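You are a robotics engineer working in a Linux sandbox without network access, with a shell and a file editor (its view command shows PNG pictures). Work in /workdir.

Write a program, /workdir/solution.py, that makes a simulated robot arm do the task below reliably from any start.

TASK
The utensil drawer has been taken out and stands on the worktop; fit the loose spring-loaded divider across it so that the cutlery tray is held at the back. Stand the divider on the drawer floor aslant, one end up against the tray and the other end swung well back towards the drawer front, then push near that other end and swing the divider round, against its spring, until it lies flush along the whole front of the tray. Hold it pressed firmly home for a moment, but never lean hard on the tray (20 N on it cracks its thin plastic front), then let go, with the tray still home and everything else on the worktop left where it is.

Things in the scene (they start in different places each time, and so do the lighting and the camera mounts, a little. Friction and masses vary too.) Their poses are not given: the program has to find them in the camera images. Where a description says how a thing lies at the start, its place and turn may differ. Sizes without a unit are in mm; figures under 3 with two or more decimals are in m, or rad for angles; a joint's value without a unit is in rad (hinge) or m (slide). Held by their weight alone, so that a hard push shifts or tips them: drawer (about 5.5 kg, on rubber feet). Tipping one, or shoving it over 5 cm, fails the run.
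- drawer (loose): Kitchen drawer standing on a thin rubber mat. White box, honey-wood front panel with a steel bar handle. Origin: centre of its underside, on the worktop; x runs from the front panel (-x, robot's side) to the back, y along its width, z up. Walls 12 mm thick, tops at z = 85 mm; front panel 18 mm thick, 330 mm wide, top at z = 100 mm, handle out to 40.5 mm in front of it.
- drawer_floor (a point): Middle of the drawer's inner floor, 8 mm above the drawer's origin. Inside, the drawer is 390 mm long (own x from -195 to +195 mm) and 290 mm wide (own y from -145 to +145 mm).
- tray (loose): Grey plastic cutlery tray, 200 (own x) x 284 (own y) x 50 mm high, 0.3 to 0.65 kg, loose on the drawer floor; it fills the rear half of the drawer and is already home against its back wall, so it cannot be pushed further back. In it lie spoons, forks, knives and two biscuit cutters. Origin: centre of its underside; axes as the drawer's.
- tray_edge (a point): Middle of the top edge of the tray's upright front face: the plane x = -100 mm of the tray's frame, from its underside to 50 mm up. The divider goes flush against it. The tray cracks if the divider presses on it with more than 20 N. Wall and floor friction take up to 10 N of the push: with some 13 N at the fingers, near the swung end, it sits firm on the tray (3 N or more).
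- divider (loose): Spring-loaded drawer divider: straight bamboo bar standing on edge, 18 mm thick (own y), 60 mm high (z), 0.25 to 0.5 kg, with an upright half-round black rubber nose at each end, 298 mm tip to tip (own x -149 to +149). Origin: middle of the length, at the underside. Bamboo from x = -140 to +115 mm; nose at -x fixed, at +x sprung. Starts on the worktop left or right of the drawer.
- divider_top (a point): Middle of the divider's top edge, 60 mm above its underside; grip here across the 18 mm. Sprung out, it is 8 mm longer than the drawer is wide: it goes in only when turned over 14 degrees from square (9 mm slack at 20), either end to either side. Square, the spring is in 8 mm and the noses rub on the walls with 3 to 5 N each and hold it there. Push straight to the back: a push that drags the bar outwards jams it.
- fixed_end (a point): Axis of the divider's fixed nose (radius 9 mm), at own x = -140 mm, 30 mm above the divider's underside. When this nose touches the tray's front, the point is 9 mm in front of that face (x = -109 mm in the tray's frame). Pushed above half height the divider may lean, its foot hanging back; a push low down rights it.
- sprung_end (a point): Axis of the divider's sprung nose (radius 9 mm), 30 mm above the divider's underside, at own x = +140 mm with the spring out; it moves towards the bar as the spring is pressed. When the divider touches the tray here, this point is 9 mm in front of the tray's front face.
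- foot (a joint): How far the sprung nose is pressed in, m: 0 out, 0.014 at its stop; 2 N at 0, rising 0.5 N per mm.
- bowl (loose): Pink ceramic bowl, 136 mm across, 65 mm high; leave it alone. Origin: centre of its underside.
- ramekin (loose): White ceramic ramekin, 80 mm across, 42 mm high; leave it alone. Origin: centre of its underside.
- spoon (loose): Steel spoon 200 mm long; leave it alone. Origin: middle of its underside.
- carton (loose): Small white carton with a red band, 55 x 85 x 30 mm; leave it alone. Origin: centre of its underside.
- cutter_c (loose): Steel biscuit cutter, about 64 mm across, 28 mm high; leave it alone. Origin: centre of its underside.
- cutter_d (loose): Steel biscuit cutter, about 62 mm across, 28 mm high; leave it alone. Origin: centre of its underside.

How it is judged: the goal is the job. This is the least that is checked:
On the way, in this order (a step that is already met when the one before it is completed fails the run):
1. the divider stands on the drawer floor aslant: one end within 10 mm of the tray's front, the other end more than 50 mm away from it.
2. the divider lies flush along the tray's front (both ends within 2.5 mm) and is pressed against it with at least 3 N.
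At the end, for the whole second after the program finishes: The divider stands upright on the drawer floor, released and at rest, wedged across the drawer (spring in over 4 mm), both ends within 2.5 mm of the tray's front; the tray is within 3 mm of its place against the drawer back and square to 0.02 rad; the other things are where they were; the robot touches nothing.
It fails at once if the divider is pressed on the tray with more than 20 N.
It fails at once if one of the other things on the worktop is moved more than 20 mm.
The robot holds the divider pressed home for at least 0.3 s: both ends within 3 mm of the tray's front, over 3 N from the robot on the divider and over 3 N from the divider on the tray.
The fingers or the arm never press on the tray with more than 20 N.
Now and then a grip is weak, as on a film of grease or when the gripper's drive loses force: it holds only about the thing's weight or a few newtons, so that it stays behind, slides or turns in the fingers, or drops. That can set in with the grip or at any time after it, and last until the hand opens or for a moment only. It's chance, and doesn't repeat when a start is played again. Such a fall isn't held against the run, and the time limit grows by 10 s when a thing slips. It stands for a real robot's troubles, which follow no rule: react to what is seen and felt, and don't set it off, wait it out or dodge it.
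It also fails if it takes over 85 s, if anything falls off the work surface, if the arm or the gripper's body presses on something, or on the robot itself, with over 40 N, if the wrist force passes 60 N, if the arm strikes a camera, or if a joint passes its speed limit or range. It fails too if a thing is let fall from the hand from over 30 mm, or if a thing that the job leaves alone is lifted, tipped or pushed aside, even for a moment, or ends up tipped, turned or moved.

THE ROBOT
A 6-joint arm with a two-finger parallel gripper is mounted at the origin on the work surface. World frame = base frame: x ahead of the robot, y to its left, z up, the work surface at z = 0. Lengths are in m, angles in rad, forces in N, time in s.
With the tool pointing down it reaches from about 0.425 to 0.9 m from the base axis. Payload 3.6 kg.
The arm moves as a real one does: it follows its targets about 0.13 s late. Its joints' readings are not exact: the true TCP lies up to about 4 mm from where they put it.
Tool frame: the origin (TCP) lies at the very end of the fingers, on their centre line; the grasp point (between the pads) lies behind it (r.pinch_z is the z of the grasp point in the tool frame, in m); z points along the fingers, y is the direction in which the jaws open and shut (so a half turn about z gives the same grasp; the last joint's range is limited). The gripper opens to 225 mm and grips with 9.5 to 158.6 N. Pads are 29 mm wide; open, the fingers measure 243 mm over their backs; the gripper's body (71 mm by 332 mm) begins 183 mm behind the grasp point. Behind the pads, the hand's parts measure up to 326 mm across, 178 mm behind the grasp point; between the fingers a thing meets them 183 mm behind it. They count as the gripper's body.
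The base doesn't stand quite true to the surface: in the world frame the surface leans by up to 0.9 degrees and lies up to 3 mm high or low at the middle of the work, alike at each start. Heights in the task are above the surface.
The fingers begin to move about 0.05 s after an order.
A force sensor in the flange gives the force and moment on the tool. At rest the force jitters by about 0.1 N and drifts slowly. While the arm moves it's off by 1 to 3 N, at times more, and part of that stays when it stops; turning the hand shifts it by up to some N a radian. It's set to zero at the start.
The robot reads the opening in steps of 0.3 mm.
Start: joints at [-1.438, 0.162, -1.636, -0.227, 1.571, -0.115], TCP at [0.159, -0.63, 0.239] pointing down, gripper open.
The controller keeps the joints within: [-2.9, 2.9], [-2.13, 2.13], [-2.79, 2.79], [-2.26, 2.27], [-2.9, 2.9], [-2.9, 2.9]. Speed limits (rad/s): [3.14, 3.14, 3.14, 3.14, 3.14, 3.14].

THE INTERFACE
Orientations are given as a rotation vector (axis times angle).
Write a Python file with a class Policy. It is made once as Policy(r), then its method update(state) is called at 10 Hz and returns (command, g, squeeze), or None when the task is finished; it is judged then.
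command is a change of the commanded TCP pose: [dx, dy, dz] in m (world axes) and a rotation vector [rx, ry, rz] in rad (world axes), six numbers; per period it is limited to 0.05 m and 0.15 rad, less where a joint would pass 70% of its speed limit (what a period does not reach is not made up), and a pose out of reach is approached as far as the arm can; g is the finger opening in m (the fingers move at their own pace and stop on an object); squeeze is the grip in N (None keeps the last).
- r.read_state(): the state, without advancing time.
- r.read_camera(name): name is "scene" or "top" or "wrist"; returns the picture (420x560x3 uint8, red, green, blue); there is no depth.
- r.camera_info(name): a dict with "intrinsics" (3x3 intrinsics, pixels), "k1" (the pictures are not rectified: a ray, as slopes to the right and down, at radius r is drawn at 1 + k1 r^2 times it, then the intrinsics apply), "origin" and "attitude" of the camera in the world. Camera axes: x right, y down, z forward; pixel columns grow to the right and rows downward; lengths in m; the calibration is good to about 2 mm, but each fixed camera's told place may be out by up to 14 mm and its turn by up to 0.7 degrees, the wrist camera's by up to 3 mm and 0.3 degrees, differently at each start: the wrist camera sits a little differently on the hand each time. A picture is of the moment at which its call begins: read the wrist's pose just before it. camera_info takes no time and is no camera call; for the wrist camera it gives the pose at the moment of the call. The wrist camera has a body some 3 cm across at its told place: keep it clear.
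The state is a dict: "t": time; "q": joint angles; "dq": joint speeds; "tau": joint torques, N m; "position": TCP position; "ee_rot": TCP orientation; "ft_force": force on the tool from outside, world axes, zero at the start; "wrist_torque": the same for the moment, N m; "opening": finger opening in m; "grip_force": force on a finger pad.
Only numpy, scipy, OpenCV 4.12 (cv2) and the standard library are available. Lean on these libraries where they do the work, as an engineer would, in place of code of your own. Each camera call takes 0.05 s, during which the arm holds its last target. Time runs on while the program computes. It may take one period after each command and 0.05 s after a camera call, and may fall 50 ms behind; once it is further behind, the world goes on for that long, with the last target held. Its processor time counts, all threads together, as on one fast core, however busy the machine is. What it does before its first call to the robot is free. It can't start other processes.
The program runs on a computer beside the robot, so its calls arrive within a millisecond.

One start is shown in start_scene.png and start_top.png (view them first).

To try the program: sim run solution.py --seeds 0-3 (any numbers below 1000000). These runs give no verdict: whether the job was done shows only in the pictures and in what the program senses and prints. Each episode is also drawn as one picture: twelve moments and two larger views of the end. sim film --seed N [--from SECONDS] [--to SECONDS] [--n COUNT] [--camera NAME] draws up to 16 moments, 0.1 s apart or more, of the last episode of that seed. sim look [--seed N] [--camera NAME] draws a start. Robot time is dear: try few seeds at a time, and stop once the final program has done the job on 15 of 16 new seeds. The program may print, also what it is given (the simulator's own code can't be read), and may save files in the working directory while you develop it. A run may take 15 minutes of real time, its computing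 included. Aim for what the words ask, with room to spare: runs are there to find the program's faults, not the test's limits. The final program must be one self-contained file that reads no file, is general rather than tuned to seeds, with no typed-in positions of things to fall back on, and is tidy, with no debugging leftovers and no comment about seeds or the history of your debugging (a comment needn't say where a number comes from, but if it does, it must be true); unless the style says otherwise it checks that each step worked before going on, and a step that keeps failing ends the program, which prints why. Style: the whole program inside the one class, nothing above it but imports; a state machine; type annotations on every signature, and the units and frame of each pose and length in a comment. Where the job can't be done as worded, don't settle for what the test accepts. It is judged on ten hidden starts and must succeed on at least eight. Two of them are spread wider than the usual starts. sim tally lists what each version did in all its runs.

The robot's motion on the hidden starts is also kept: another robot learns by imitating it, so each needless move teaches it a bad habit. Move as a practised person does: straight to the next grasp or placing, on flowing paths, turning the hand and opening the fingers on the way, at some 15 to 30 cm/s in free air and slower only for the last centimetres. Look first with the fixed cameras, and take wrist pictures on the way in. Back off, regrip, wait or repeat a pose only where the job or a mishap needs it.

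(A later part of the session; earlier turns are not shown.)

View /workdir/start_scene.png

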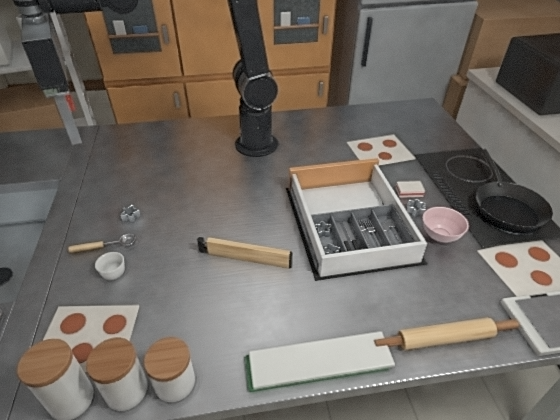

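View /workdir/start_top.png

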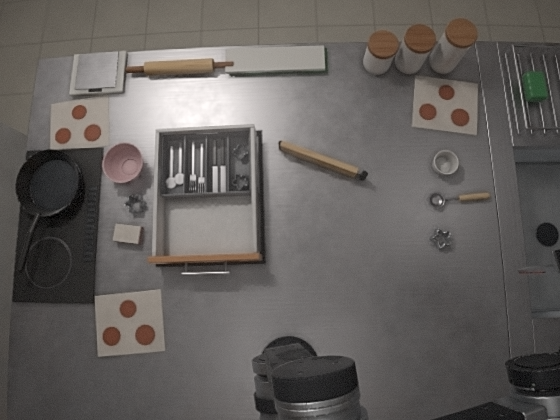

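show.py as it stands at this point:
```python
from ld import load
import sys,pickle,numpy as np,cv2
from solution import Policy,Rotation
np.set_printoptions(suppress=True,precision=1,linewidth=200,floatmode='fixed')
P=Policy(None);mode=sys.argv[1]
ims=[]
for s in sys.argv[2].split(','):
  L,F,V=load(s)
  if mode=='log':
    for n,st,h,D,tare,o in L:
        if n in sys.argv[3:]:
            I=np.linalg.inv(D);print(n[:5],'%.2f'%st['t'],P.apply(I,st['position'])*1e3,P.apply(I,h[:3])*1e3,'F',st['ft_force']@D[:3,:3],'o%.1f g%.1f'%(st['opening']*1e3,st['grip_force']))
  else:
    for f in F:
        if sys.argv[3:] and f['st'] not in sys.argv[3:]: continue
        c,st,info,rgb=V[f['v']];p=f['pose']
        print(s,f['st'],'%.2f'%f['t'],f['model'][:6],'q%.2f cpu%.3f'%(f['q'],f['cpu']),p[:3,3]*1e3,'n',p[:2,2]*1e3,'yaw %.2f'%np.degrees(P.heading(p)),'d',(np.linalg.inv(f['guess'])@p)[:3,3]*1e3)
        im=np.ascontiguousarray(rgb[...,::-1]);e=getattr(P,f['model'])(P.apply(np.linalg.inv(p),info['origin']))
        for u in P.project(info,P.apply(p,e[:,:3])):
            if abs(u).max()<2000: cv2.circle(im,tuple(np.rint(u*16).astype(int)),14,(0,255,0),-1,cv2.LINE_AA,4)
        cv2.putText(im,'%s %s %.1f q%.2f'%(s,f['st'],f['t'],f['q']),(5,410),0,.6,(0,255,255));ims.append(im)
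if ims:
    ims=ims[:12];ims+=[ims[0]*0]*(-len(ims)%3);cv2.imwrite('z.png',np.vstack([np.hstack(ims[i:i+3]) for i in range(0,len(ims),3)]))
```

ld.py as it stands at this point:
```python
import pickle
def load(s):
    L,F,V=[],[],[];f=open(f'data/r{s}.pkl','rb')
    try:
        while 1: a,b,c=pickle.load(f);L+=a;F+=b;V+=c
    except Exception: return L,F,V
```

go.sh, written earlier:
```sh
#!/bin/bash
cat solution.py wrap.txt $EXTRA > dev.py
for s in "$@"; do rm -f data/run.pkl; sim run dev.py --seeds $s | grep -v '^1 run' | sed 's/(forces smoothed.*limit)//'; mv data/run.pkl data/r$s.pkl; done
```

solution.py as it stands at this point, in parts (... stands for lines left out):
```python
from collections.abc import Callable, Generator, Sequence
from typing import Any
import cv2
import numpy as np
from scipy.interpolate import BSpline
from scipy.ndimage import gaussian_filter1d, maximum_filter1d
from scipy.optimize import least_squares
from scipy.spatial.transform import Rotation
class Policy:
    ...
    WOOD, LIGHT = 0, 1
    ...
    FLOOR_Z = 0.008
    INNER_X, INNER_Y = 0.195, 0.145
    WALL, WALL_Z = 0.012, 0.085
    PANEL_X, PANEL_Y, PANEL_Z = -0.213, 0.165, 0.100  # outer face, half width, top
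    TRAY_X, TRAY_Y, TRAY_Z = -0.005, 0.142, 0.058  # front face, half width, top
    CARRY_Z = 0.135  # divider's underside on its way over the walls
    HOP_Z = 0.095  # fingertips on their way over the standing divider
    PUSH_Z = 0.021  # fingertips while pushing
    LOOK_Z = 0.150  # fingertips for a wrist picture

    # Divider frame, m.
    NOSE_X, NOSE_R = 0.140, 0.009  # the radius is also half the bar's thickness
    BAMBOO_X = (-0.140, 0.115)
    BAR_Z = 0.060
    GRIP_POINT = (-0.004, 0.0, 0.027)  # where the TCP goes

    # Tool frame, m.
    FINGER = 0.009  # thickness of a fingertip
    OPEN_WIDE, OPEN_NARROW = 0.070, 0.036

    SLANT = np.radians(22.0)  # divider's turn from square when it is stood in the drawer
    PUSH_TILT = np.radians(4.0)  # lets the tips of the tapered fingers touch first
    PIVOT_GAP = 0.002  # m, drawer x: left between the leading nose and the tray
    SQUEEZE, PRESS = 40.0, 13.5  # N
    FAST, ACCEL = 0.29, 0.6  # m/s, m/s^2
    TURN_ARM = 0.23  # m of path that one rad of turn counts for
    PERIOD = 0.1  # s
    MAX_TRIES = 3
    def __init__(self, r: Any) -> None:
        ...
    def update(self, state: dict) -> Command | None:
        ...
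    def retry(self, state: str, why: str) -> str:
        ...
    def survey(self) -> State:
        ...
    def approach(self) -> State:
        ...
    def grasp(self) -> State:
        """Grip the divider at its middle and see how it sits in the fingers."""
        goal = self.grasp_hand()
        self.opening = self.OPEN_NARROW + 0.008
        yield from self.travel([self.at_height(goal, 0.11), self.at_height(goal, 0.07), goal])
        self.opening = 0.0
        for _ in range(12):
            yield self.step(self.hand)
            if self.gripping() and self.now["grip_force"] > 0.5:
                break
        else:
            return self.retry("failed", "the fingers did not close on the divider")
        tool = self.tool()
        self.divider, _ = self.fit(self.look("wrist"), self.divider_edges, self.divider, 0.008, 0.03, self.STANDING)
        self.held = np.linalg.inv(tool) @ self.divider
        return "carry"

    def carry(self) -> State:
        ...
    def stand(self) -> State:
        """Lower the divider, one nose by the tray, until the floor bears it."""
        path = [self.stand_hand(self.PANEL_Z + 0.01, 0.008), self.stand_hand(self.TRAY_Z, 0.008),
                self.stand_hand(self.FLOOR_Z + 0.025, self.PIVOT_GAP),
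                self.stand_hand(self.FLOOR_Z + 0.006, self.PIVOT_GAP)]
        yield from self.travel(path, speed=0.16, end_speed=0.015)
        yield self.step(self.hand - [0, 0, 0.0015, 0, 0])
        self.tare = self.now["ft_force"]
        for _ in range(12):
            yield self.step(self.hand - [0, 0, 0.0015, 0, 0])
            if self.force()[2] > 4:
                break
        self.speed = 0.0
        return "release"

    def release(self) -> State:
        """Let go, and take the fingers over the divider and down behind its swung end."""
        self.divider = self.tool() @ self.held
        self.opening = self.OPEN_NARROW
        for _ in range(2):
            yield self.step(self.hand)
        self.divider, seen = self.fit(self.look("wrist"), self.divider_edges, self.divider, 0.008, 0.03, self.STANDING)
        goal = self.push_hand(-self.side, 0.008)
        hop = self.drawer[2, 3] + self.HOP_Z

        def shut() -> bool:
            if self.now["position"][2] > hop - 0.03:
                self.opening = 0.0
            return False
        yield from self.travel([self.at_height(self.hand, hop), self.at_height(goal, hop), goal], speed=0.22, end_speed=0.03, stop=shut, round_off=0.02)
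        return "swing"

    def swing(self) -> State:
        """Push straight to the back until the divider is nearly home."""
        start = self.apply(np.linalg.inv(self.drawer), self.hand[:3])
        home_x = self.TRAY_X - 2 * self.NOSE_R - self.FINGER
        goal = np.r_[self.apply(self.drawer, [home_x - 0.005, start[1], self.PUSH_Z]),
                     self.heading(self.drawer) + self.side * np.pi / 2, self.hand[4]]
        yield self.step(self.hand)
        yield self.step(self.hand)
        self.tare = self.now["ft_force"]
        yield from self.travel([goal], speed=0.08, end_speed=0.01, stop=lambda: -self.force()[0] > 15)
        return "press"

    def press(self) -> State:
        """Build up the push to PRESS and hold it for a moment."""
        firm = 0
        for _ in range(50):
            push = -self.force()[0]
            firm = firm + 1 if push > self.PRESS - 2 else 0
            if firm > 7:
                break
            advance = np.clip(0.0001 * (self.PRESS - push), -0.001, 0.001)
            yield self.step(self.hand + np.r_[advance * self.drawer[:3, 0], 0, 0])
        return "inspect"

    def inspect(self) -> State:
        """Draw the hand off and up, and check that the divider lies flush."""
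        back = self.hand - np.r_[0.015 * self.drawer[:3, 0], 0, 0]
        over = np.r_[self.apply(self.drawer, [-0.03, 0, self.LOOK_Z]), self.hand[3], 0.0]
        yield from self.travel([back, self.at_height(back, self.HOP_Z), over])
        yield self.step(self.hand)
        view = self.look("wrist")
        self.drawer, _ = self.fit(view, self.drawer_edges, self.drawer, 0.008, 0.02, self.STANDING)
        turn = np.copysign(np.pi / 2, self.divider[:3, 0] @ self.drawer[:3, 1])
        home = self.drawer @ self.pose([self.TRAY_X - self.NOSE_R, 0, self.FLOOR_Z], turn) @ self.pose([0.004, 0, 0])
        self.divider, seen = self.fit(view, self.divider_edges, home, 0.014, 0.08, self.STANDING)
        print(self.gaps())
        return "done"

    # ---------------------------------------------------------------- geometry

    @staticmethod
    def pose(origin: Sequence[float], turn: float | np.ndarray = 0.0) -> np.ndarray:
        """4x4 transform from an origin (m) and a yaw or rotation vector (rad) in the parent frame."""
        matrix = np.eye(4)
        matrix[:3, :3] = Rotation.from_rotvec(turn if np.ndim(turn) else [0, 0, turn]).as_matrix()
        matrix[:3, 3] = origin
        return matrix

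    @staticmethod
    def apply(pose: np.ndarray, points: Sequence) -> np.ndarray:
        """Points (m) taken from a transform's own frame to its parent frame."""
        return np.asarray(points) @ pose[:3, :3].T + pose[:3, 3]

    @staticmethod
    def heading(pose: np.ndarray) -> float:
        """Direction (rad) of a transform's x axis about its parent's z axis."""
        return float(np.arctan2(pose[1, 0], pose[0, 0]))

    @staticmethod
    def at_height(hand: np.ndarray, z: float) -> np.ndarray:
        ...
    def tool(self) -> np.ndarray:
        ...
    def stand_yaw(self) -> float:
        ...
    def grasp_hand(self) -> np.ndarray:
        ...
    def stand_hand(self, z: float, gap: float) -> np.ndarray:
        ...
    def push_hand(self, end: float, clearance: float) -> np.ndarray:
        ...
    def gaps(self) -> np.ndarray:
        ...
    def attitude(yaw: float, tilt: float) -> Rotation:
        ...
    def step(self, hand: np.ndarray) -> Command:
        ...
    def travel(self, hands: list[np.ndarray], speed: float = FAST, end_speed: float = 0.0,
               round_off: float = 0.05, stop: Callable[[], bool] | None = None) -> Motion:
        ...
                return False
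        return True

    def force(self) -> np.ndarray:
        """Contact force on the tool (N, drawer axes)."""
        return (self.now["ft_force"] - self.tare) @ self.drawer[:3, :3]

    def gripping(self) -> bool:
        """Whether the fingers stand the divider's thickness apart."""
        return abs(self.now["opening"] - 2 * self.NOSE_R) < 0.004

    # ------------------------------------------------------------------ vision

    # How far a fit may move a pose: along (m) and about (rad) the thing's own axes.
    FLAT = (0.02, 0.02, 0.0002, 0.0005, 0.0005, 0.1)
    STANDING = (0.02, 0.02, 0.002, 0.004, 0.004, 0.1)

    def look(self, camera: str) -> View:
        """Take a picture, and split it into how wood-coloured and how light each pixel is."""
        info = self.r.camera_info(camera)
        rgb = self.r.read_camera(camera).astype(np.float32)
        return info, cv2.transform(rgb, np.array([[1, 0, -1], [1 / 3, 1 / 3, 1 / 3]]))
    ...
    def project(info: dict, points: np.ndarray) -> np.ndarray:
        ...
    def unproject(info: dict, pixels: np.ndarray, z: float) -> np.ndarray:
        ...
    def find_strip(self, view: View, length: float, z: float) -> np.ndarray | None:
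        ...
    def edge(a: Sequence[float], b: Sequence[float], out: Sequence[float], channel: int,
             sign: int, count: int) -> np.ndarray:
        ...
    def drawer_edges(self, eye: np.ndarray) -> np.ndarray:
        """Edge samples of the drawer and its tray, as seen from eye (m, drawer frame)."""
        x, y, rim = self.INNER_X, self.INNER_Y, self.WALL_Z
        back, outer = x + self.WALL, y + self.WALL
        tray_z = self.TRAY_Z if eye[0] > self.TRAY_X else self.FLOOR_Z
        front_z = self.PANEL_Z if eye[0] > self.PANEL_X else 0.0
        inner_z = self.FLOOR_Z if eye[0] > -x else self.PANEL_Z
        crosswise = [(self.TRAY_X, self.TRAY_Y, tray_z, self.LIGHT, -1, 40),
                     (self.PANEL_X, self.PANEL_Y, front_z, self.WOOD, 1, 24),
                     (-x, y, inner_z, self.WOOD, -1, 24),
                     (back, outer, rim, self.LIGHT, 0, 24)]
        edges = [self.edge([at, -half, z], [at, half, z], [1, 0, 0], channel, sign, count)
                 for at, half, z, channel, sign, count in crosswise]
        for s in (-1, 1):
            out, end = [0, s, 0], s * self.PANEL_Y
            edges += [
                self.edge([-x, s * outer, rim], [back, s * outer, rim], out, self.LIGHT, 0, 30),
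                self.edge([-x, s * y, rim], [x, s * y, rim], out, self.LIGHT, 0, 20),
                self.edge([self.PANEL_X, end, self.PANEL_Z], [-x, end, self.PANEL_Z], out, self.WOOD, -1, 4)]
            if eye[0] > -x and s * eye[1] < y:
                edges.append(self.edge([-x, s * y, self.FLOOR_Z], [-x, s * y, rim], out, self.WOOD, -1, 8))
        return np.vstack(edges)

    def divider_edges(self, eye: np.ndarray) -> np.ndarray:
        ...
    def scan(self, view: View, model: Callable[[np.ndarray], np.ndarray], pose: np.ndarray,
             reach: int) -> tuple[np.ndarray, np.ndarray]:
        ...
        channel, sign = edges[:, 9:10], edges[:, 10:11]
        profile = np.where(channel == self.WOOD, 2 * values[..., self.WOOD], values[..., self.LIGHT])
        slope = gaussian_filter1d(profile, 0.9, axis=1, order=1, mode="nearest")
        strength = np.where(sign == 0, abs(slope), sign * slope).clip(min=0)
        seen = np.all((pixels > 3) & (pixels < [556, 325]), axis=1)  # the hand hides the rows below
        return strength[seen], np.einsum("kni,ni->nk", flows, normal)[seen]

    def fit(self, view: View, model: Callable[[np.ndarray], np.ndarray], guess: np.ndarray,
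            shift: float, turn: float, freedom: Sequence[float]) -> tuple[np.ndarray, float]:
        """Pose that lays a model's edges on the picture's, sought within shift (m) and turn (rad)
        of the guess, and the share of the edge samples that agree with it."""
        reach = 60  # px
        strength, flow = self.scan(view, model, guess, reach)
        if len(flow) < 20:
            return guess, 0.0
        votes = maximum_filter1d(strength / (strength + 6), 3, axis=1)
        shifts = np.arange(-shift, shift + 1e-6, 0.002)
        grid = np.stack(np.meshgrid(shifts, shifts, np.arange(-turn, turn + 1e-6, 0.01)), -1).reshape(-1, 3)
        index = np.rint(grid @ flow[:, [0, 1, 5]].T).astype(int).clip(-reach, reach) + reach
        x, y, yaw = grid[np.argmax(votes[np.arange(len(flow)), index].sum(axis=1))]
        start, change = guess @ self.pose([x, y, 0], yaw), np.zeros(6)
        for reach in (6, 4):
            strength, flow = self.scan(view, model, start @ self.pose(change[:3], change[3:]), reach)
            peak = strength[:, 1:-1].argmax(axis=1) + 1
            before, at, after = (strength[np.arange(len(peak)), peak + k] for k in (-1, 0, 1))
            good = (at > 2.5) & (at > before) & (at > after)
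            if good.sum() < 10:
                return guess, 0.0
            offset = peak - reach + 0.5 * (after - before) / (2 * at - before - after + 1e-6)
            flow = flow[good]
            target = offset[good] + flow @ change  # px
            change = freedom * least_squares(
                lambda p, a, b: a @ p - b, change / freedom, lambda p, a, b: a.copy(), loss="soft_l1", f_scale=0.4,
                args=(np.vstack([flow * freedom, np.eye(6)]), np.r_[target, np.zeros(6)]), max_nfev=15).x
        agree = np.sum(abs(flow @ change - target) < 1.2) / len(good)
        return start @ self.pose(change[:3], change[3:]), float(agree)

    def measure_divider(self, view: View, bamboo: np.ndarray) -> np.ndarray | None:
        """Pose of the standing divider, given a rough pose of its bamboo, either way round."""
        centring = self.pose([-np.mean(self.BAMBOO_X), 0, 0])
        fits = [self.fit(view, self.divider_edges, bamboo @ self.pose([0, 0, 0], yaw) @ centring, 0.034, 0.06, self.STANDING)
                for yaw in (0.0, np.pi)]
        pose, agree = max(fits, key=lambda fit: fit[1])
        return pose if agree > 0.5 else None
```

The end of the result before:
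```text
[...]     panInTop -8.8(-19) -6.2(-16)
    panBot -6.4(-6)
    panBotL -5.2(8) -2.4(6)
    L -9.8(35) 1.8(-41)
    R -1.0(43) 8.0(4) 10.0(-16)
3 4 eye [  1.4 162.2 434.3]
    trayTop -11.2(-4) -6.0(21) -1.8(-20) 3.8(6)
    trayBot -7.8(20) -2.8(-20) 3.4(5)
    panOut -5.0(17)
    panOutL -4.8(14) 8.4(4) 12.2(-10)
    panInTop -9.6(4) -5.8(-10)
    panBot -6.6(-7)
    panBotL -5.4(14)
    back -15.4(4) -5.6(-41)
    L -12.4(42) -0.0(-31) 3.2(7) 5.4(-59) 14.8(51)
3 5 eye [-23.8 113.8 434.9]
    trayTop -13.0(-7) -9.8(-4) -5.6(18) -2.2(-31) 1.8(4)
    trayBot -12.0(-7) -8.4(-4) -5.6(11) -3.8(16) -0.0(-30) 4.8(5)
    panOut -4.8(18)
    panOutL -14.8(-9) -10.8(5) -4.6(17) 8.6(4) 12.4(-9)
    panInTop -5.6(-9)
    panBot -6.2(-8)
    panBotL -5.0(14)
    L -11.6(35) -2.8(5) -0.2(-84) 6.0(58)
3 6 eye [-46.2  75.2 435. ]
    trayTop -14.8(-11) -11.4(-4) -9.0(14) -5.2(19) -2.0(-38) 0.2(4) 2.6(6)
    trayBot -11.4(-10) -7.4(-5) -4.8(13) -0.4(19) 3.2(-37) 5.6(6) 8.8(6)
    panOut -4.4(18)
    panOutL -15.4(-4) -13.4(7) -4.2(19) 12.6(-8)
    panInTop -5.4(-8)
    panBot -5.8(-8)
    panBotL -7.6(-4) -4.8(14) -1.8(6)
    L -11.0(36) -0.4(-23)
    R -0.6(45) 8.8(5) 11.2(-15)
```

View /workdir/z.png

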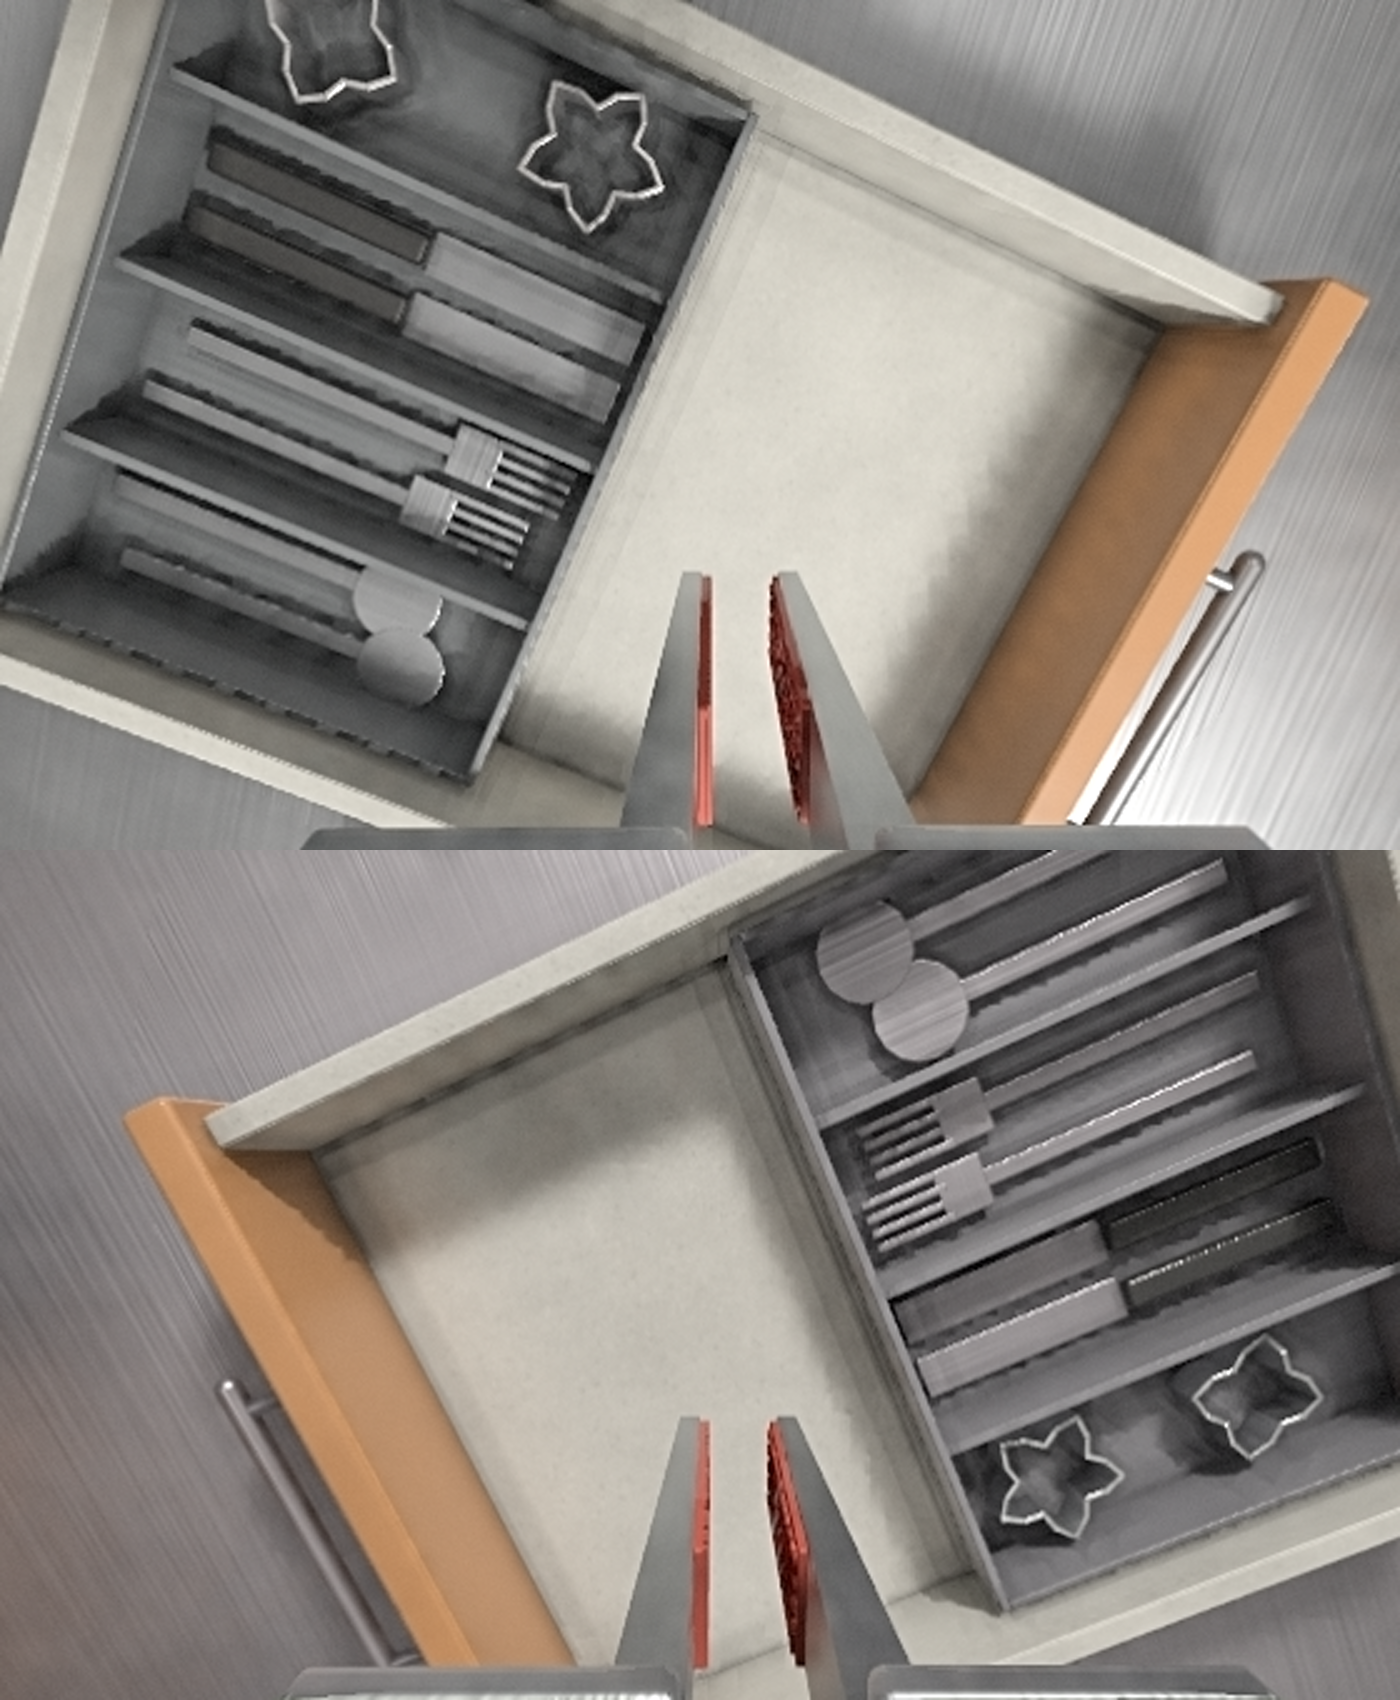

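```bash
cd /workdir; cat > ed.py <<'E'
def sub(*pairs,f='solution.py'):
    w=open(f).read()
    for a,b in zip(pairs[::2],pairs[1::2]):
        assert w.count(a)>=1,a
        w=w.replace(a,b)
    open(f,'w').write(w)
def between(a,b,new,f='solution.py'):
    w=open(f).read();i=w.index(a);j=w.index(b,i) if b else len(w);open(f,'w').write(w[:i]+new+w[j:])
E
python3 - <<'E'
from ed import *
sub("        tray_z = self.TRAY_Z if eye[0] > self.TRAY_X else self.FLOOR_Z\n","",
"(self.TRAY_X, self.TRAY_Y, tray_z, self.LIGHT, -1, 40)","(self.TRAY_X + self.TRAY_RIM, self.TRAY_Y, self.TRAY_Z, self.LIGHT, -1, 30)",
"    CARRY_Z =","    TRAY_RIM = 0.003  # thickness of the tray's front\n    CARRY_Z =",
"FLAT = (0.02, 0.02, 0.0002, 0.0005, 0.0005, 0.1)","FLAT = (0.02, 0.02, 0.0, 0.0, 0.0, 0.1)",
"0.002, 0.004, 0.004, 0.1)","0.002, 0.0, 0.0, 0.1)",
"0.03, self.STANDING","0.03, self.FLAT","0.06, self.STANDING","0.06, self.FLAT","0.08, self.STANDING","0.08, self.FLAT",
"self.FLOOR_Z + 0.006, self","self.FLOOR_Z + 0.010, self","0.0015, 0, 0","0.001, 0, 0","        for _ in range(12):\n            yield self.step(self.hand - ","        for _ in range(20):\n            yield self.step(self.hand - ")
between("            change = freedom * least","        agree =",'''            change = freedom * least_squares(self.misfit, np.zeros(6), args=(flow * freedom, target),
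                                             method="lm", ftol=1e-4).x
''')
sub("    def fit(self",'''    @staticmethod
    def misfit(change: np.ndarray, flow: np.ndarray, target: np.ndarray) -> np.ndarray:
        """Residuals of a fit: the edge errors (px), large ones discounted, and the change itself."""
        error = flow @ change - target
        return np.r_[error / (1 + (error / 0.5) ** 2) ** 0.3, change]

    def fit(self''')
E
./go.sh 0; python3 show.py fit 0; python3 show.py log 0 grasp stand release swing press
```

View /workdir/z.png

```text
seed 0: ran (17.1 s)
  peaks : {'wrist_N': 31.16, 'joint_speed': 0.33}
  printed:
    [0.00102437 0.00157698]
seed 0 drawn, picture: /workdir/pics/film_30_0.png
0 survey 0.00 drawer q0.85 cpu0.028 [567.3 262.4   0.0] n [0.0 0.0] yaw -8.81 d [-1.6  5.6  0.0]
0 approach 2.85 divide q0.96 cpu0.032 [505.2 -97.9   0.0] n [0.0 0.0] yaw 117.54 d [2.9 7.8 0.0]
0 approach 2.85 divide q0.88 cpu0.024 [ 512.9 -112.6    0.0] n [0.0 0.0] yaw -62.47 d [-11.4  -7.8   0.0]
0 grasp 4.20 divide q0.72 cpu0.008 [505.3 -98.5   0.0] n [0.0 0.0] yaw 117.44 d [-0.5  0.2  0.0]
0 carry 6.55 drawer q0.85 cpu0.016 [553.7 259.0   2.5] n [0.0 0.0] yaw -8.67 d [-4.9 -3.2  2.5]
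0 release 9.10 divide q0.92 cpu0.004 [486.5 269.3   9.5] n [ 0.6 -1.1] yaw 103.52 d [ 0.1 -0.1  0.0]
0 inspect 15.75 drawer q0.79 cpu0.011 [554.1 258.8   2.1] n [0.0 0.0] yaw -8.93 d [ 0.5 -0.1 -0.4]
0 inspect 15.75 divide q0.76 cpu0.008 [539.6 265.1  10.1] n [0.0 0.0] yaw 81.19 d [-0.0  1.3  0.0]
grasp 2.85 [  20.2 -375.2  172.2] [  14.5 -371.8  136.6] F [-1.8 -0.6 -0.3] o70.2 g0.0
grasp 3.00 [  19.6 -374.4  155.2] [   7.9 -368.4  117.9] F [-1.3 -1.3  1.4] o67.0 g0.0
grasp 3.10 [  16.6 -372.5  143.4] [   4.4 -366.7   96.9] F [-0.9  0.9  2.7] o55.3 g0.0
grasp 3.20 [  11.5 -369.8  126.2] [   4.3 -366.6   78.3] F [-3.2 -0.4  0.9] o45.8 g0.0
grasp 3.30 [   7.7 -367.9  106.4] [   4.3 -366.6   62.7] F [-3.1  0.0 -1.2] o44.2 g0.0
grasp 3.40 [   6.3 -367.2   87.6] [   4.3 -366.6   49.8] F [-3.6 -0.3 -0.0] o43.9 g0.0
grasp 3.50 [   6.0 -367.1   71.4] [   4.3 -366.6   39.8] F [-2.1  0.8 -1.3] o43.9 g0.0
grasp 3.60 [   5.9 -367.1   57.9] [   4.3 -366.6   32.7] F [-2.9 -0.5 -2.0] o43.9 g0.0
grasp 3.70 [   5.8 -367.0   47.3] [   4.3 -366.6   28.4] F [-2.4 -0.2 -0.6] o43.9 g0.0
grasp 3.80 [   5.9 -367.1   39.5] [   4.3 -366.6   27.0] F [-2.1 -0.6  0.2] o43.9 g0.0
grasp 3.90 [   5.5 -367.0   33.6] [   4.3 -366.6   27.0] F [-2.1 -0.4 -1.2] o43.9 g0.0
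grasp 4.00 [   5.1 -366.9   30.2] [   4.3 -366.6   27.0] F [-3.4  1.0 -0.2] o41.1 g0.0
grasp 4.10 [   4.8 -366.9   28.8] [   4.3 -366.6   27.0] F [-2.5  0.6  0.2] o29.4 g0.0
stand 6.55 [-72.7  -7.8 166.5] [-70.9  -1.7 150.3] F [-3.8  0.9 -6.4] o17.7 g39.9
stand 6.70 [-67.8  -0.3 163.5] [-72.1  -3.1 135.3] F [ 2.0  2.0 -0.3] o17.7 g39.9
stand 6.80 [-68.9  -0.8 154.0] [-72.4  -3.5 119.7] F [-0.7  0.1 -2.6] o17.7 g39.9
stand 6.90 [-70.4  -1.7 140.2] [-72.4  -3.5 104.2] F [-0.9 -0.5 -0.6] o17.7 g39.9
stand 7.00 [-71.2  -2.1 125.0] [-71.7  -3.5  88.6] F [-0.5  0.2 -3.6] o17.7 g39.9
stand 7.10 [-71.3  -2.2 109.4] [-69.6  -3.5  74.6] F [-0.4  0.9 -2.8] o17.7 g39.9
stand 7.20 [-70.9  -2.0  94.0] [-67.3  -3.5  63.4] F [-0.6  0.7 -4.1] o17.7 g39.9
stand 7.30 [-69.9  -1.4  79.8] [-66.5  -3.5  54.9] F [-0.1 -0.7 -5.0] o17.7 g39.9
stand 7.40 [-68.4  -1.0  68.1] [-66.5  -3.5  49.2] F [ 0.1  0.2 -3.7] o17.7 g39.9
stand 7.50 [-67.4  -0.9  59.0] [-66.5  -3.5  46.3] F [ 0.2  1.2 -3.8] o17.7 g39.9
stand 7.60 [-67.1  -1.5  52.4] [-66.5  -3.5  45.3] F [ 0.3  0.5 -5.1] o17.7 g39.9
stand 7.70 [-66.8  -2.3  48.4] [-66.5  -3.5  44.3] F [-0.0  0.6 -4.8] o17.7 g39.9
stand 7.80 [-66.6  -2.9  46.6] [-66.5  -3.5  43.3] F [ 0.3  1.0 -4.0] o17.7 g39.9
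stand 7.90 [-66.3  -3.3  45.4] [-66.5  -3.5  42.3] F [ 0.1  0.8 -3.5] o17.7 g39.9
stand 8.00 [-66.3  -3.6  44.3] [-66.5  -3.5  41.3] F [-0.2  0.2 -3.4] o17.7 g39.9
stand 8.10 [-66.3  -3.7  43.2] [-66.5  -3.5  40.3] F [ 0.4  1.1 -3.3] o17.7 g39.9
stand 8.20 [-66.3  -3.8  42.1] [-66.5  -3.5  39.3] F [ 0.0  0.3 -3.4] o17.7 g39.9
stand 8.30 [-66.3  -3.8  41.1] [-66.5  -3.5  38.3] F [-0.0  0.1 -3.3] o17.7 g39.9
stand 8.40 [-66.4  -3.8  40.0] [-66.5  -3.5  37.3] F [-0.6 -0.2 -3.0] o17.7 g39.9
stand 8.50 [-66.4  -3.8  39.0] [-66.5  -3.5  36.3] F [ 0.2  0.5 -3.4] o17.7 g39.9
stand 8.60 [-66.4  -3.8  38.0] [-66.5  -3.5  35.3] F [ 0.1 -0.1 -3.7] o17.7 g39.9
stand 8.70 [-66.4  -3.8  37.0] [-66.5  -3.5  34.3] F [-0.2  0.1 -3.4] o17.7 g39.9
stand 8.80 [-66.4  -3.8  36.0] [-66.5  -3.5  33.3] F [ 0.2  0.3 -3.7] o17.7 g39.9
relea 8.90 [-66.1  -3.7  35.3] [-66.5  -3.5  33.3] F [-1.6 -0.7  3.1] o17.7 g39.9
relea 9.00 [-65.6  -3.4  34.9] [-66.5  -3.5  33.3] F [-0.3 -0.0  0.1] o20.9 g0.0
relea 9.10 [-66.2  -3.7  34.1] [-66.5  -3.5  36.0] F [-0.9 -0.3 -0.3] o31.9 g0.0
relea 9.25 [-66.2  -3.8  34.0] [-66.5  -3.5  44.0] F [-0.7 -0.3  0.5] o35.7 g0.0
relea 9.35 [-67.4  -4.4  33.9] [-66.5  -3.5  57.4] F [ 2.1  1.0 -0.7] o36.0 g0.0
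relea 9.45 [-70.7  -6.3  38.1] [-66.5  -3.5  76.0] F [-0.9 -0.2 -2.4] o36.0 g0.0
relea 9.55 [-70.2  -6.0  50.5] [-72.0   4.1  93.1] F [-0.3  0.2 -2.1] o36.0 g0.0
relea 9.65 [-69.7  -5.4  67.2] [-83.9  20.6  95.0] F [ 2.6 -3.5  0.1] o36.0 g0.0
relea 9.75 [-73.0   1.0  82.8] [-96.0  37.2  95.0] F [ 2.1 -3.9  3.5] o33.2 g0.0
relea 9.85 [-82.1  15.0  90.1] [-108.0   53.9   95.0] F [-0.1 -1.2  2.7] o21.5 g0.0
relea 9.95 [-92.3  32.0  93.4] [-120.1   70.5   95.0] F [0.1 0.1 1.3] o8.2 g0.0
relea 10.05 [-103.7   49.0   94.9] [-129.8   83.9   85.8] F [-0.3  1.6 -0.4] o0.9 g0.0
relea 10.15 [-114.6   66.0   96.3] [-131.0   85.6   68.6] F [-0.5  1.9  2.8] o0.3 g0.0
relea 10.25 [-123.2   79.4   90.1] [-131.0   85.6   53.7] F [-3.8  2.8  3.4] o0.3 g0.0
relea 10.35 [-127.0   84.3   76.0] [-131.0   85.6   41.5] F [-1.3 -0.0  0.1] o0.3 g0.0
relea 10.45 [-128.1   85.3   61.1] [-131.0   85.6   32.0] F [-0.9  1.5 -0.9] o0.3 g0.0
relea 10.55 [-128.3   85.4   48.3] [-131.0   85.6   25.2] F [0.1 0.3 0.5] o0.3 g0.0
relea 10.65 [-128.3   85.4   38.2] [-131.0   85.6   21.0] F [ 0.6 -0.4  0.4] o0.3 g0.0
swing 10.75 [-128.3   85.4   30.6] [-131.0   85.6   21.0] F [-0.6 -0.4  0.5] o0.3 g0.0
swing 10.85 [-129.1   85.3   25.2] [-131.0   85.6   21.0] F [-0.5  0.1 -0.7] o0.3 g0.0
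swing 10.95 [-129.8   85.3   23.0] [-126.9   85.6   21.0] F [ 0.1  0.3 -0.5] o0.3 g0.0
swing 11.05 [-130.1   85.2   22.1] [-121.3   85.6   21.0] F [0.5 0.7 0.8] o0.3 g0.0
swing 11.15 [-130.5   84.4   19.9] [-115.7   85.6   21.0] F [-3.6 -0.1 -2.3] o0.3 g0.0
swing 11.25 [-125.4   85.7   20.5] [-110.0   85.6   21.0] F [-0.6  0.6  1.1] o0.3 g0.0
swing 11.35 [-118.9   86.0   21.0] [-104.4   85.6   21.0] F [-1.4  0.6  0.3] o0.3 g0.2
swing 11.45 [-112.5   85.8   21.2] [-98.7  85.6  21.0] F [-0.0 -0.1 -0.7] o0.3 g0.2
swing 11.55 [-106.1   85.6   21.3] [-93.1  85.6  21.0] F [0.0 0.6 0.0] o0.3 g0.2
swing 11.65 [-100.1   85.5   21.4] [-87.5  85.6  21.0] F [0.6 0.2 1.2] o0.3 g0.2
swing 11.75 [-94.3  85.4  21.5] [-81.8  85.6  21.0] F [ 0.6 -0.7  0.4] o0.3 g0.3
swing 11.85 [-88.9  85.6  21.4] [-76.2  85.6  21.0] F [-2.8  0.5  2.2] o0.3 g1.6
swing 11.95 [-83.5  86.0  21.4] [-70.5  85.6  21.0] F [-1.4  1.8  0.5] o0.3 g1.8
swing 12.05 [-78.1  85.9  21.3] [-64.9  85.6  21.0] F [-3.6  2.5 -0.3] o0.3 g2.1
swing 12.15 [-72.6  86.1  21.2] [-59.3  85.6  21.0] F [-2.5  2.8  0.2] o0.3 g2.4
swing 12.25 [-67.2  86.2  21.2] [-53.6  85.6  21.0] F [-4.5  4.5  0.8] o0.3 g2.6
swing 12.35 [-61.6  86.4  21.2] [-48.0  85.6  21.0] F [-3.8  4.2  0.7] o0.3 g2.7
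swing 12.45 [-56.1  86.5  21.2] [-42.5  85.6  21.0] F [-4.7  4.0  0.9] o0.3 g2.8
swing 12.55 [-50.5  86.6  21.2] [-38.8  85.6  21.0] F [-3.6  4.7  1.2] o0.3 g2.8
swing 12.65 [-45.2  86.6  21.2] [-37.0  85.6  21.0] F [-2.5  4.4  0.4] o0.3 g2.7
press 12.75 [-41.2  86.6  21.2] [-36.0  85.6  21.0] F [-2.8  4.0  0.7] o0.3 g2.7
press 12.85 [-38.8  86.6  21.2] [-35.0  85.6  21.0] F [-2.4  4.0  0.4] o0.3 g2.6
press 12.95 [-37.4  86.6  21.3] [-34.0  85.6  21.0] F [-2.4  3.6  0.3] o0.3 g2.6
press 13.05 [-36.3  86.6  21.3] [-33.0  85.6  21.0] F [-1.7  3.7  0.1] o0.3 g2.6
press 13.15 [-35.3  86.6  21.3] [-32.0  85.6  21.0] F [-1.9  4.0  0.1] o0.3 g2.6
press 13.25 [-34.3  86.6  21.3] [-31.0  85.6  21.0] F [-2.8  4.2  0.0] o0.3 g2.6
press 13.35 [-33.2  86.6  21.3] [-30.0  85.6  21.0] F [-2.8  3.9  0.4] o0.3 g2.6
press 13.45 [-32.3  86.7  21.3] [-29.3  85.6  21.0] F [-6.1  5.1  2.5] o0.3 g3.8
press 13.55 [-31.8  86.8  21.2] [-29.7  85.6  21.0] F [-17.5   1.9  13.8] o0.3 g9.7
press 13.65 [-31.8  86.8  21.2] [-30.6  85.6  21.0] F [-22.5  -0.6  19.2] o0.3 g12.3
press 13.75 [-31.8  86.8  21.2] [-31.5  85.6  21.0] F [-22.6  -0.9  19.4] o0.3 g12.2
press 13.85 [-31.8  86.8  21.2] [-32.4  85.6  21.0] F [-22.3  -0.8  19.3] o0.3 g12.2
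press 13.95 [-31.8  86.8  21.2] [-33.3  85.6  21.0] F [-22.6  -0.7  19.3] o0.3 g12.2
press 14.05 [-31.8  86.8  21.2] [-34.2  85.6  21.0] F [-22.6  -0.7  19.3] o0.3 g12.2
press 14.15 [-31.8  86.8  21.2] [-35.2  85.6  21.0] F [-22.5  -0.6  19.4] o0.3 g12.2
```

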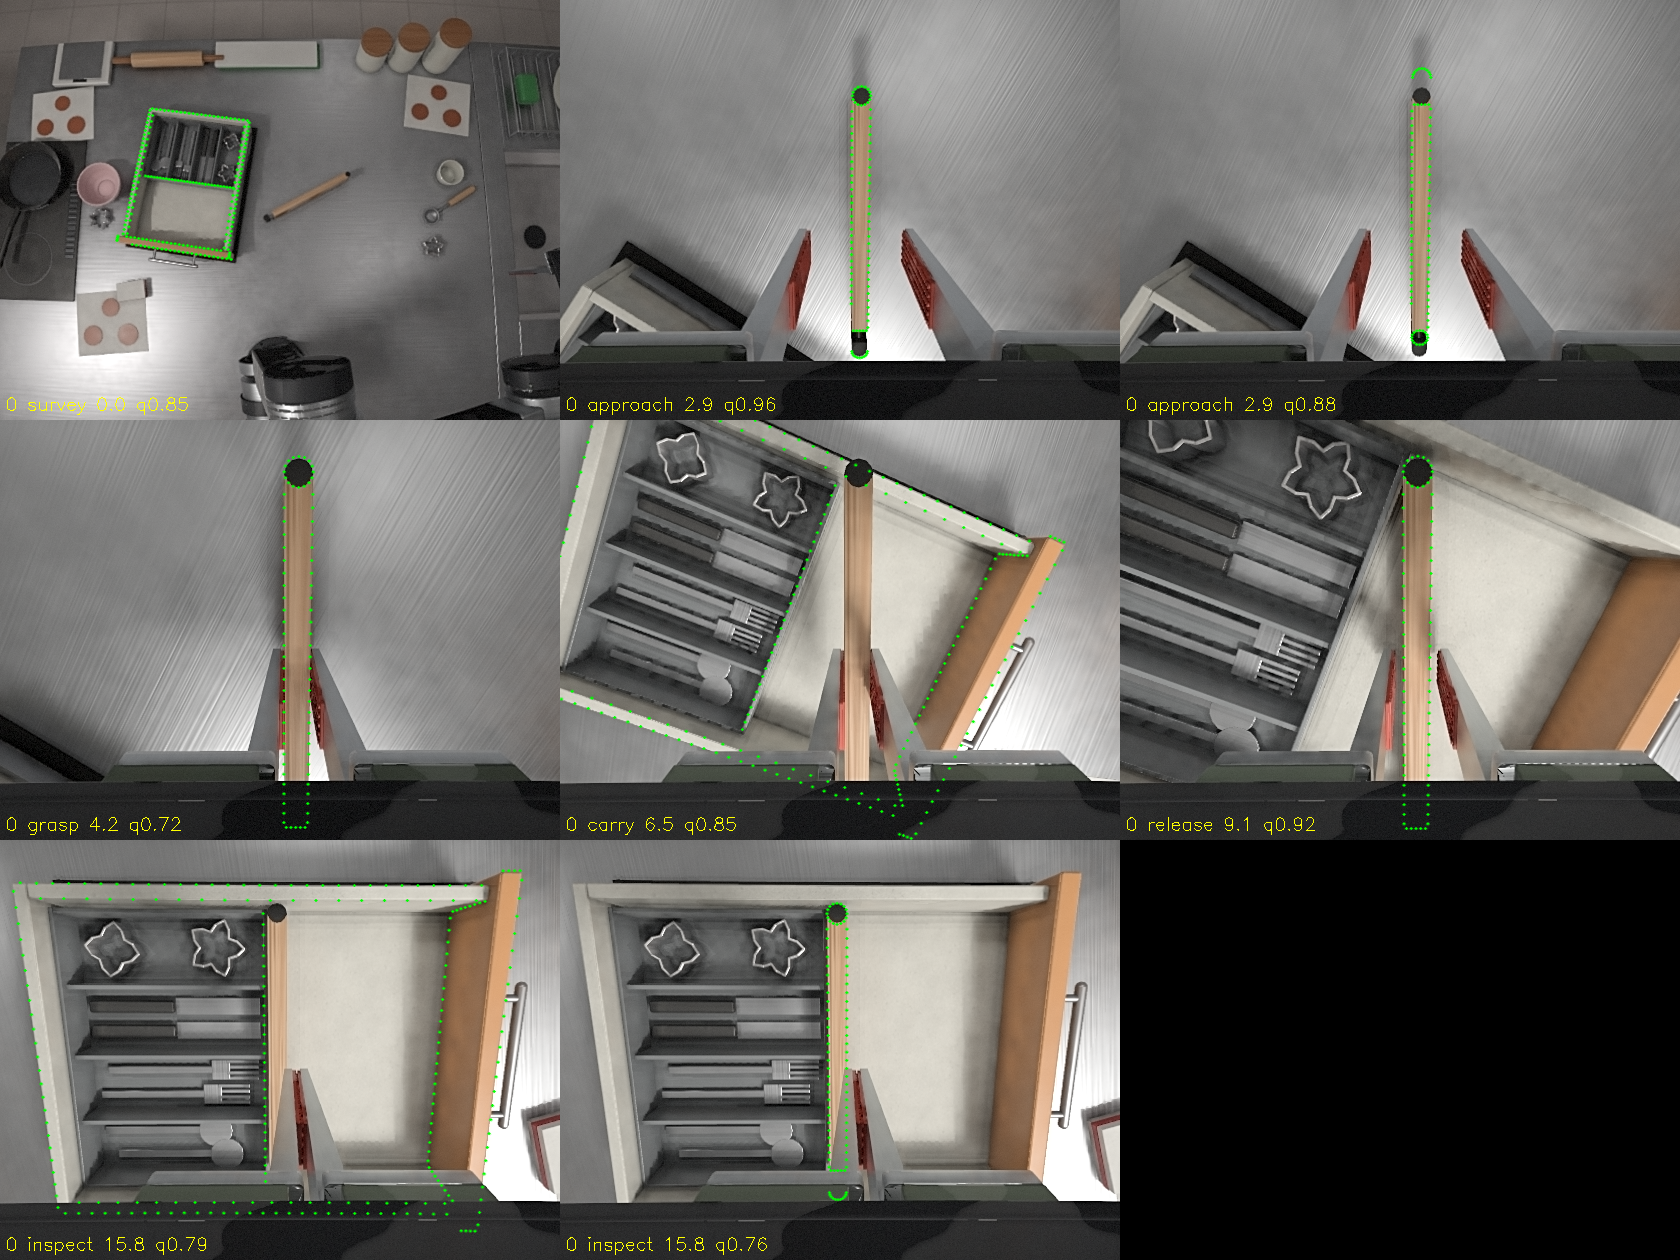

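```bash
cd /workdir; python3 - <<'E'
from ed import *
sub("(-0.004, 0.0, 0.027)","(-0.004, 0.0, 0.018)","self.FLOOR_Z + 0.010, self","self.FLOOR_Z + 0.004, self","self.push_hand(-self.side, 0.008)","self.push_hand(-self.side, 0.011)","end_speed=0.03, stop=shut","end_speed=0.05, stop=shut")
between("    def swing(","    def inspect(",'''    def swing(self) -> State:
        """Push straight to the back until the divider is nearly home."""
        start = self.apply(np.linalg.inv(self.drawer), self.hand[:3])
        home_x = self.TRAY_X - 2 * self.NOSE_R - self.FINGER + self.side * self.held[1, 3]
        goal = np.r_[self.apply(self.drawer, [home_x - 0.003, start[1], self.PUSH_Z]),
                     self.heading(self.drawer) + self.side * np.pi / 2, self.hand[4]]
        self.tare = self.now["ft_force"]
        print(home_x)
        yield from self.travel([goal], speed=0.09, stop=lambda: self.push() > 15)
        return "press"

    def press(self) -> State:
        """Build up the push to PRESS and hold it for a moment."""
        firm, pending = 0, 0.0
        for _ in range(60):
            push = self.push()
            firm = firm + 1 if push > self.PRESS - 1.5 else 0
            if firm > 6:
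                break
            advance = np.clip((self.PRESS - push) / 9000 - pending, 0.0, 0.0005)
            pending = 0.7 * (pending + advance)
            yield self.step(self.hand + np.r_[advance * self.drawer[:3, 0], 0, 0])
        return "inspect"

''')
sub("    def gripping(",'''    def push(self) -> float:
        """How hard (N) the shut fingers push to the back of the drawer. The grip force is the
        mean of two pads, of which one is loaded; the wrist, less its error, backs it up."""
        return max(2 * self.now["grip_force"], -self.force()[0] - 3.0)

    def gripping(''')
between("        pose, agree = max(fits",None,'''        fits = [fit for fit in fits if fit[1] > 0.5 and self.end_matches(view, fit[0])]
        return max(fits, key=lambda fit: fit[1])[0] if fits else None

    def end_matches(self, view: View, pose: np.ndarray) -> bool:
        """Whether the divider's end nearer the camera looks as this pose says: a dark nose,
        with bamboo right behind it if it is the fixed one and a gap if it is the sprung one."""
        info, picture = view
        end = np.sign(self.apply(np.linalg.inv(pose), info["origin"])[0])
        points = [[end * x, 0, self.BAR_Z] for x in (0.100, 0.123, self.NOSE_X)]  # divider frame
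        bamboo, behind, nose = (
            np.array([cv2.getRectSubPix(plane, (3, 3), tuple(pixel)).mean() for plane in cv2.split(picture)])
            for pixel in self.project(info, self.apply(pose, points)))
        gap = behind[self.WOOD] < 0.5 * bamboo[self.WOOD]
        return bool(gap == (end > 0) and np.all(nose < 0.7 * bamboo))
''')
E
cat > summ.py <<'E'
import sys,numpy as np
from ld import load
from solution import Policy as P
for s in sys.argv[1:]:
    L,F,V=load(s);g=lambda *n:[l for l in L if l[0] in n]
    c=g('carry','stand');p=g('press');o=f'{s}: T{L[-1][1]["t"]:.1f} q3 {min(l[1]["q"][2] for l in L):.2f} q6 {max(abs(l[1]["q"][5]) for l in L):.1f}'
    if c:o+=f' gmin {min(l[1]["grip_force"] for l in c):.0f} stand{len(g("stand"))}'
    if p:o+=f' swing {max(2*l[1]["grip_force"] for l in g("swing")):.1f} slide {2*p[0][1]["grip_force"]:.1f} peak {max(2*l[1]["grip_force"] for l in g("press","inspect")):.1f} end {2*p[-1][1]["grip_force"]:.1f} ft {((p[-1][1]["ft_force"]-p[-1][4])@p[-1][3][:3,:3]).round(1)} x {P.apply(np.linalg.inv(p[-1][3]),p[-1][1]["position"])[0]*1e3:.1f} n{len(p)}'
    print(o,'q',' '.join('%.2f'%f['q'] for f in F[:16]))
E
./go.sh 1 2 3 4 13 14; python3 summ.py 1 2 3 4 13 14;  python3 show.py log 1 press
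```

```text
seed 1: ran (19.8 s)
  peaks : {'wrist_N': 16.27, 'joint_speed': 0.4}
  printed:
    -0.03391104071830939
    [0.00053372 0.00852242]
seed 1 drawn, picture: /workdir/pics/film_31_1.png
seed 2: ran (18.0 s)
  peaks : {'wrist_N': 17.1, 'joint_speed': 0.31}
  printed:
    -0.03272929964599644
    [0.00315314 0.0003064 ]
seed 2 drawn, picture: /workdir/pics/film_32_2.png
seed 3: ran (19.7 s)
  peaks : {'wrist_N': 14.63, 'joint_speed': 0.3}
  printed:
    -0.03240776485462016
    [-0.00066332  0.00158856]
seed 3 drawn, picture: /workdir/pics/film_33_3.png
seed 4: ran (17.1 s)
  peaks : {'wrist_N': 23.05, 'joint_speed': 0.29}
  printed:
    -0.03232982997461639
    [0.00152886 0.00041988]
seed 4 drawn, picture: /workdir/pics/film_34_4.png
seed 13: ran (17.5 s)
  peaks : {'wrist_N': 39.46, 'joint_speed': 0.34}
  printed:
    -0.03041662158295666
    [0.00528695 0.00070109]
seed 13 drawn, picture: /workdir/pics/film_35_13.png
seed 14: ran (20.0 s)
  peaks : {'wrist_N': 17.22, 'joint_speed': 0.32}
  printed:
    -0.03179029740804848
    [-0.00188936  0.00330414]
seed 14 drawn, picture: /workdir/pics/film_36_14.png
1: T18.4 q3 -2.49 q6 2.5 gmin 40 stand20 swing 2.4 slide 2.1 peak 12.0 end 12.0 ft [-15.8  -1.3   9.8] x -29.2 n28 q 0.78 0.84 0.93 0.80 0.93 0.86 0.89 0.30
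2: T16.6 q3 -2.51 q6 2.1 gmin 40 stand16 swing 2.3 slide 2.0 peak 12.8 end 12.7 ft [-12.5  -0.3  11. ] x -31.3 n26 q 0.43 0.81 0.89 0.66 0.87 0.88 0.87 0.74
3: T18.4 q3 -2.57 q6 2.3 gmin 40 stand20 swing 5.7 slide 5.3 peak 12.9 end 12.8 ft [-14.1  -5.2   6.6] x -31.2 n32 q 0.54 0.82 0.91 0.67 0.92 0.84 0.77 0.68
4: T15.8 q3 -2.24 q6 2.2 gmin 40 stand15 swing 2.0 slide 1.7 peak 16.5 end 16.5 ft [-16.9  -1.5  15.9] x -32.1 n24 q 0.78 0.87 1.00 0.71 0.75 0.89 0.63 0.58
13: T16.1 q3 -2.71 q6 2.2 gmin 40 stand20 swing 2.3 slide 1.7 peak 28.4 end 28.4 ft [-28.    1.5  27.2] x -34.3 n7 q 0.64 1.00 0.85 0.73 0.89 0.97 0.90 0.65
14: T18.6 q3 -2.68 q6 2.2 gmin 40 stand20 swing 6.2 slide 5.8 peak 12.9 end 12.8 ft [-14.4  -4.6   8. ] x -31.4 n29 q 0.55 0.86 0.89 0.67 0.90 0.83 0.74 0.43
press 14.15 [-39.0 -94.8  21.5] [-36.4 -94.5  21.0] F [-6.3  8.5  0.7] o0.3 g1.0
press 14.25 [-37.3 -94.8  21.5] [-35.9 -94.5  21.0] F [-7.0  8.6  1.3] o0.3 g1.1
press 14.35 [-36.6 -94.8  21.6] [-35.4 -94.5  21.0] F [-7.7  8.4  0.9] o0.3 g1.1
press 14.45 [-36.0 -94.8  21.5] [-35.0 -94.5  21.0] F [-8.6  9.0  0.5] o0.3 g1.1
press 14.55 [-35.5 -94.8  21.6] [-34.6 -94.5  21.0] F [-7.9  9.0  0.4] o0.3 g1.1
press 14.65 [-35.1 -94.8  21.5] [-34.2 -94.5  21.0] F [-7.7  8.7  0.8] o0.3 g1.1
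press 14.75 [-34.6 -94.8  21.5] [-33.8 -94.5  21.0] F [-7.3  8.6  0.6] o0.3 g1.1
press 14.85 [-34.2 -94.8  21.5] [-33.4 -94.5  21.0] F [-7.7  9.0  1.0] o0.3 g1.1
press 14.95 [-33.8 -94.8  21.5] [-33.0 -94.5  21.0] F [-7.9  9.1  0.8] o0.3 g1.1
press 15.05 [-33.4 -94.8  21.5] [-32.7 -94.5  21.0] F [-8.0  9.0  0.7] o0.3 g1.0
press 15.15 [-33.1 -94.7  21.5] [-32.3 -94.5  21.0] F [-8.2  7.9  1.1] o0.3 g1.1
press 15.25 [-32.7 -94.8  21.6] [-31.9 -94.5  21.0] F [-7.7  8.4  0.4] o0.3 g1.1
press 15.35 [-32.3 -94.7  21.6] [-31.5 -94.5  21.0] F [-7.5  8.2  1.0] o0.3 g1.1
press 15.45 [-31.9 -94.8  21.6] [-31.2 -94.5  21.0] F [-7.6  7.8  1.1] o0.3 g1.1
press 15.55 [-31.5 -94.7  21.6] [-30.8 -94.5  21.0] F [-7.8  8.1  0.9] o0.3 g1.1
press 15.65 [-31.1 -94.7  21.6] [-30.4 -94.5  21.0] F [-7.9  7.9  0.7] o0.3 g1.2
press 15.75 [-30.8 -94.7  21.5] [-30.1 -94.5  21.0] F [-8.3  8.6  0.8] o0.3 g1.1
press 15.85 [-30.4 -94.7  21.6] [-29.7 -94.5  21.0] F [-8.3  8.5  1.2] o0.3 g1.2
press 15.95 [-30.0 -94.7  21.5] [-29.4 -94.5  21.0] F [-8.4  8.4  0.9] o0.3 g1.2
press 16.05 [-29.7 -94.7  21.5] [-29.0 -94.5  21.0] F [-8.6  8.3  1.2] o0.3 g1.1
press 16.15 [-29.3 -94.7  21.5] [-28.8 -94.5  21.0] F [-9.5  8.0  2.2] o0.3 g1.9
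press 16.25 [-29.2 -94.7  21.5] [-28.8 -94.5  21.0] F [-15.5   8.9   6.8] o0.3 g4.6
press 16.35 [-29.2 -94.7  21.5] [-28.8 -94.5  21.0] F [-18.1   9.8   9.3] o0.3 g5.9
press 16.45 [-29.2 -94.8  21.5] [-28.8 -94.5  21.0] F [-18.2  10.0   9.7] o0.3 g6.0
press 16.55 [-29.2 -94.8  21.5] [-28.8 -94.5  21.0] F [-18.7  10.4   9.6] o0.3 g6.0
press 16.65 [-29.2 -94.8  21.5] [-28.8 -94.5  21.0] F [-18.2  10.1   9.8] o0.3 g6.0
press 16.75 [-29.2 -94.8  21.5] [-28.8 -94.5  21.0] F [-18.6  10.2  10.0] o0.3 g6.0
press 16.85 [-29.2 -94.8  21.5] [-28.8 -94.5  21.0] F [-18.6  10.1   9.8] o0.3 g6.0
```

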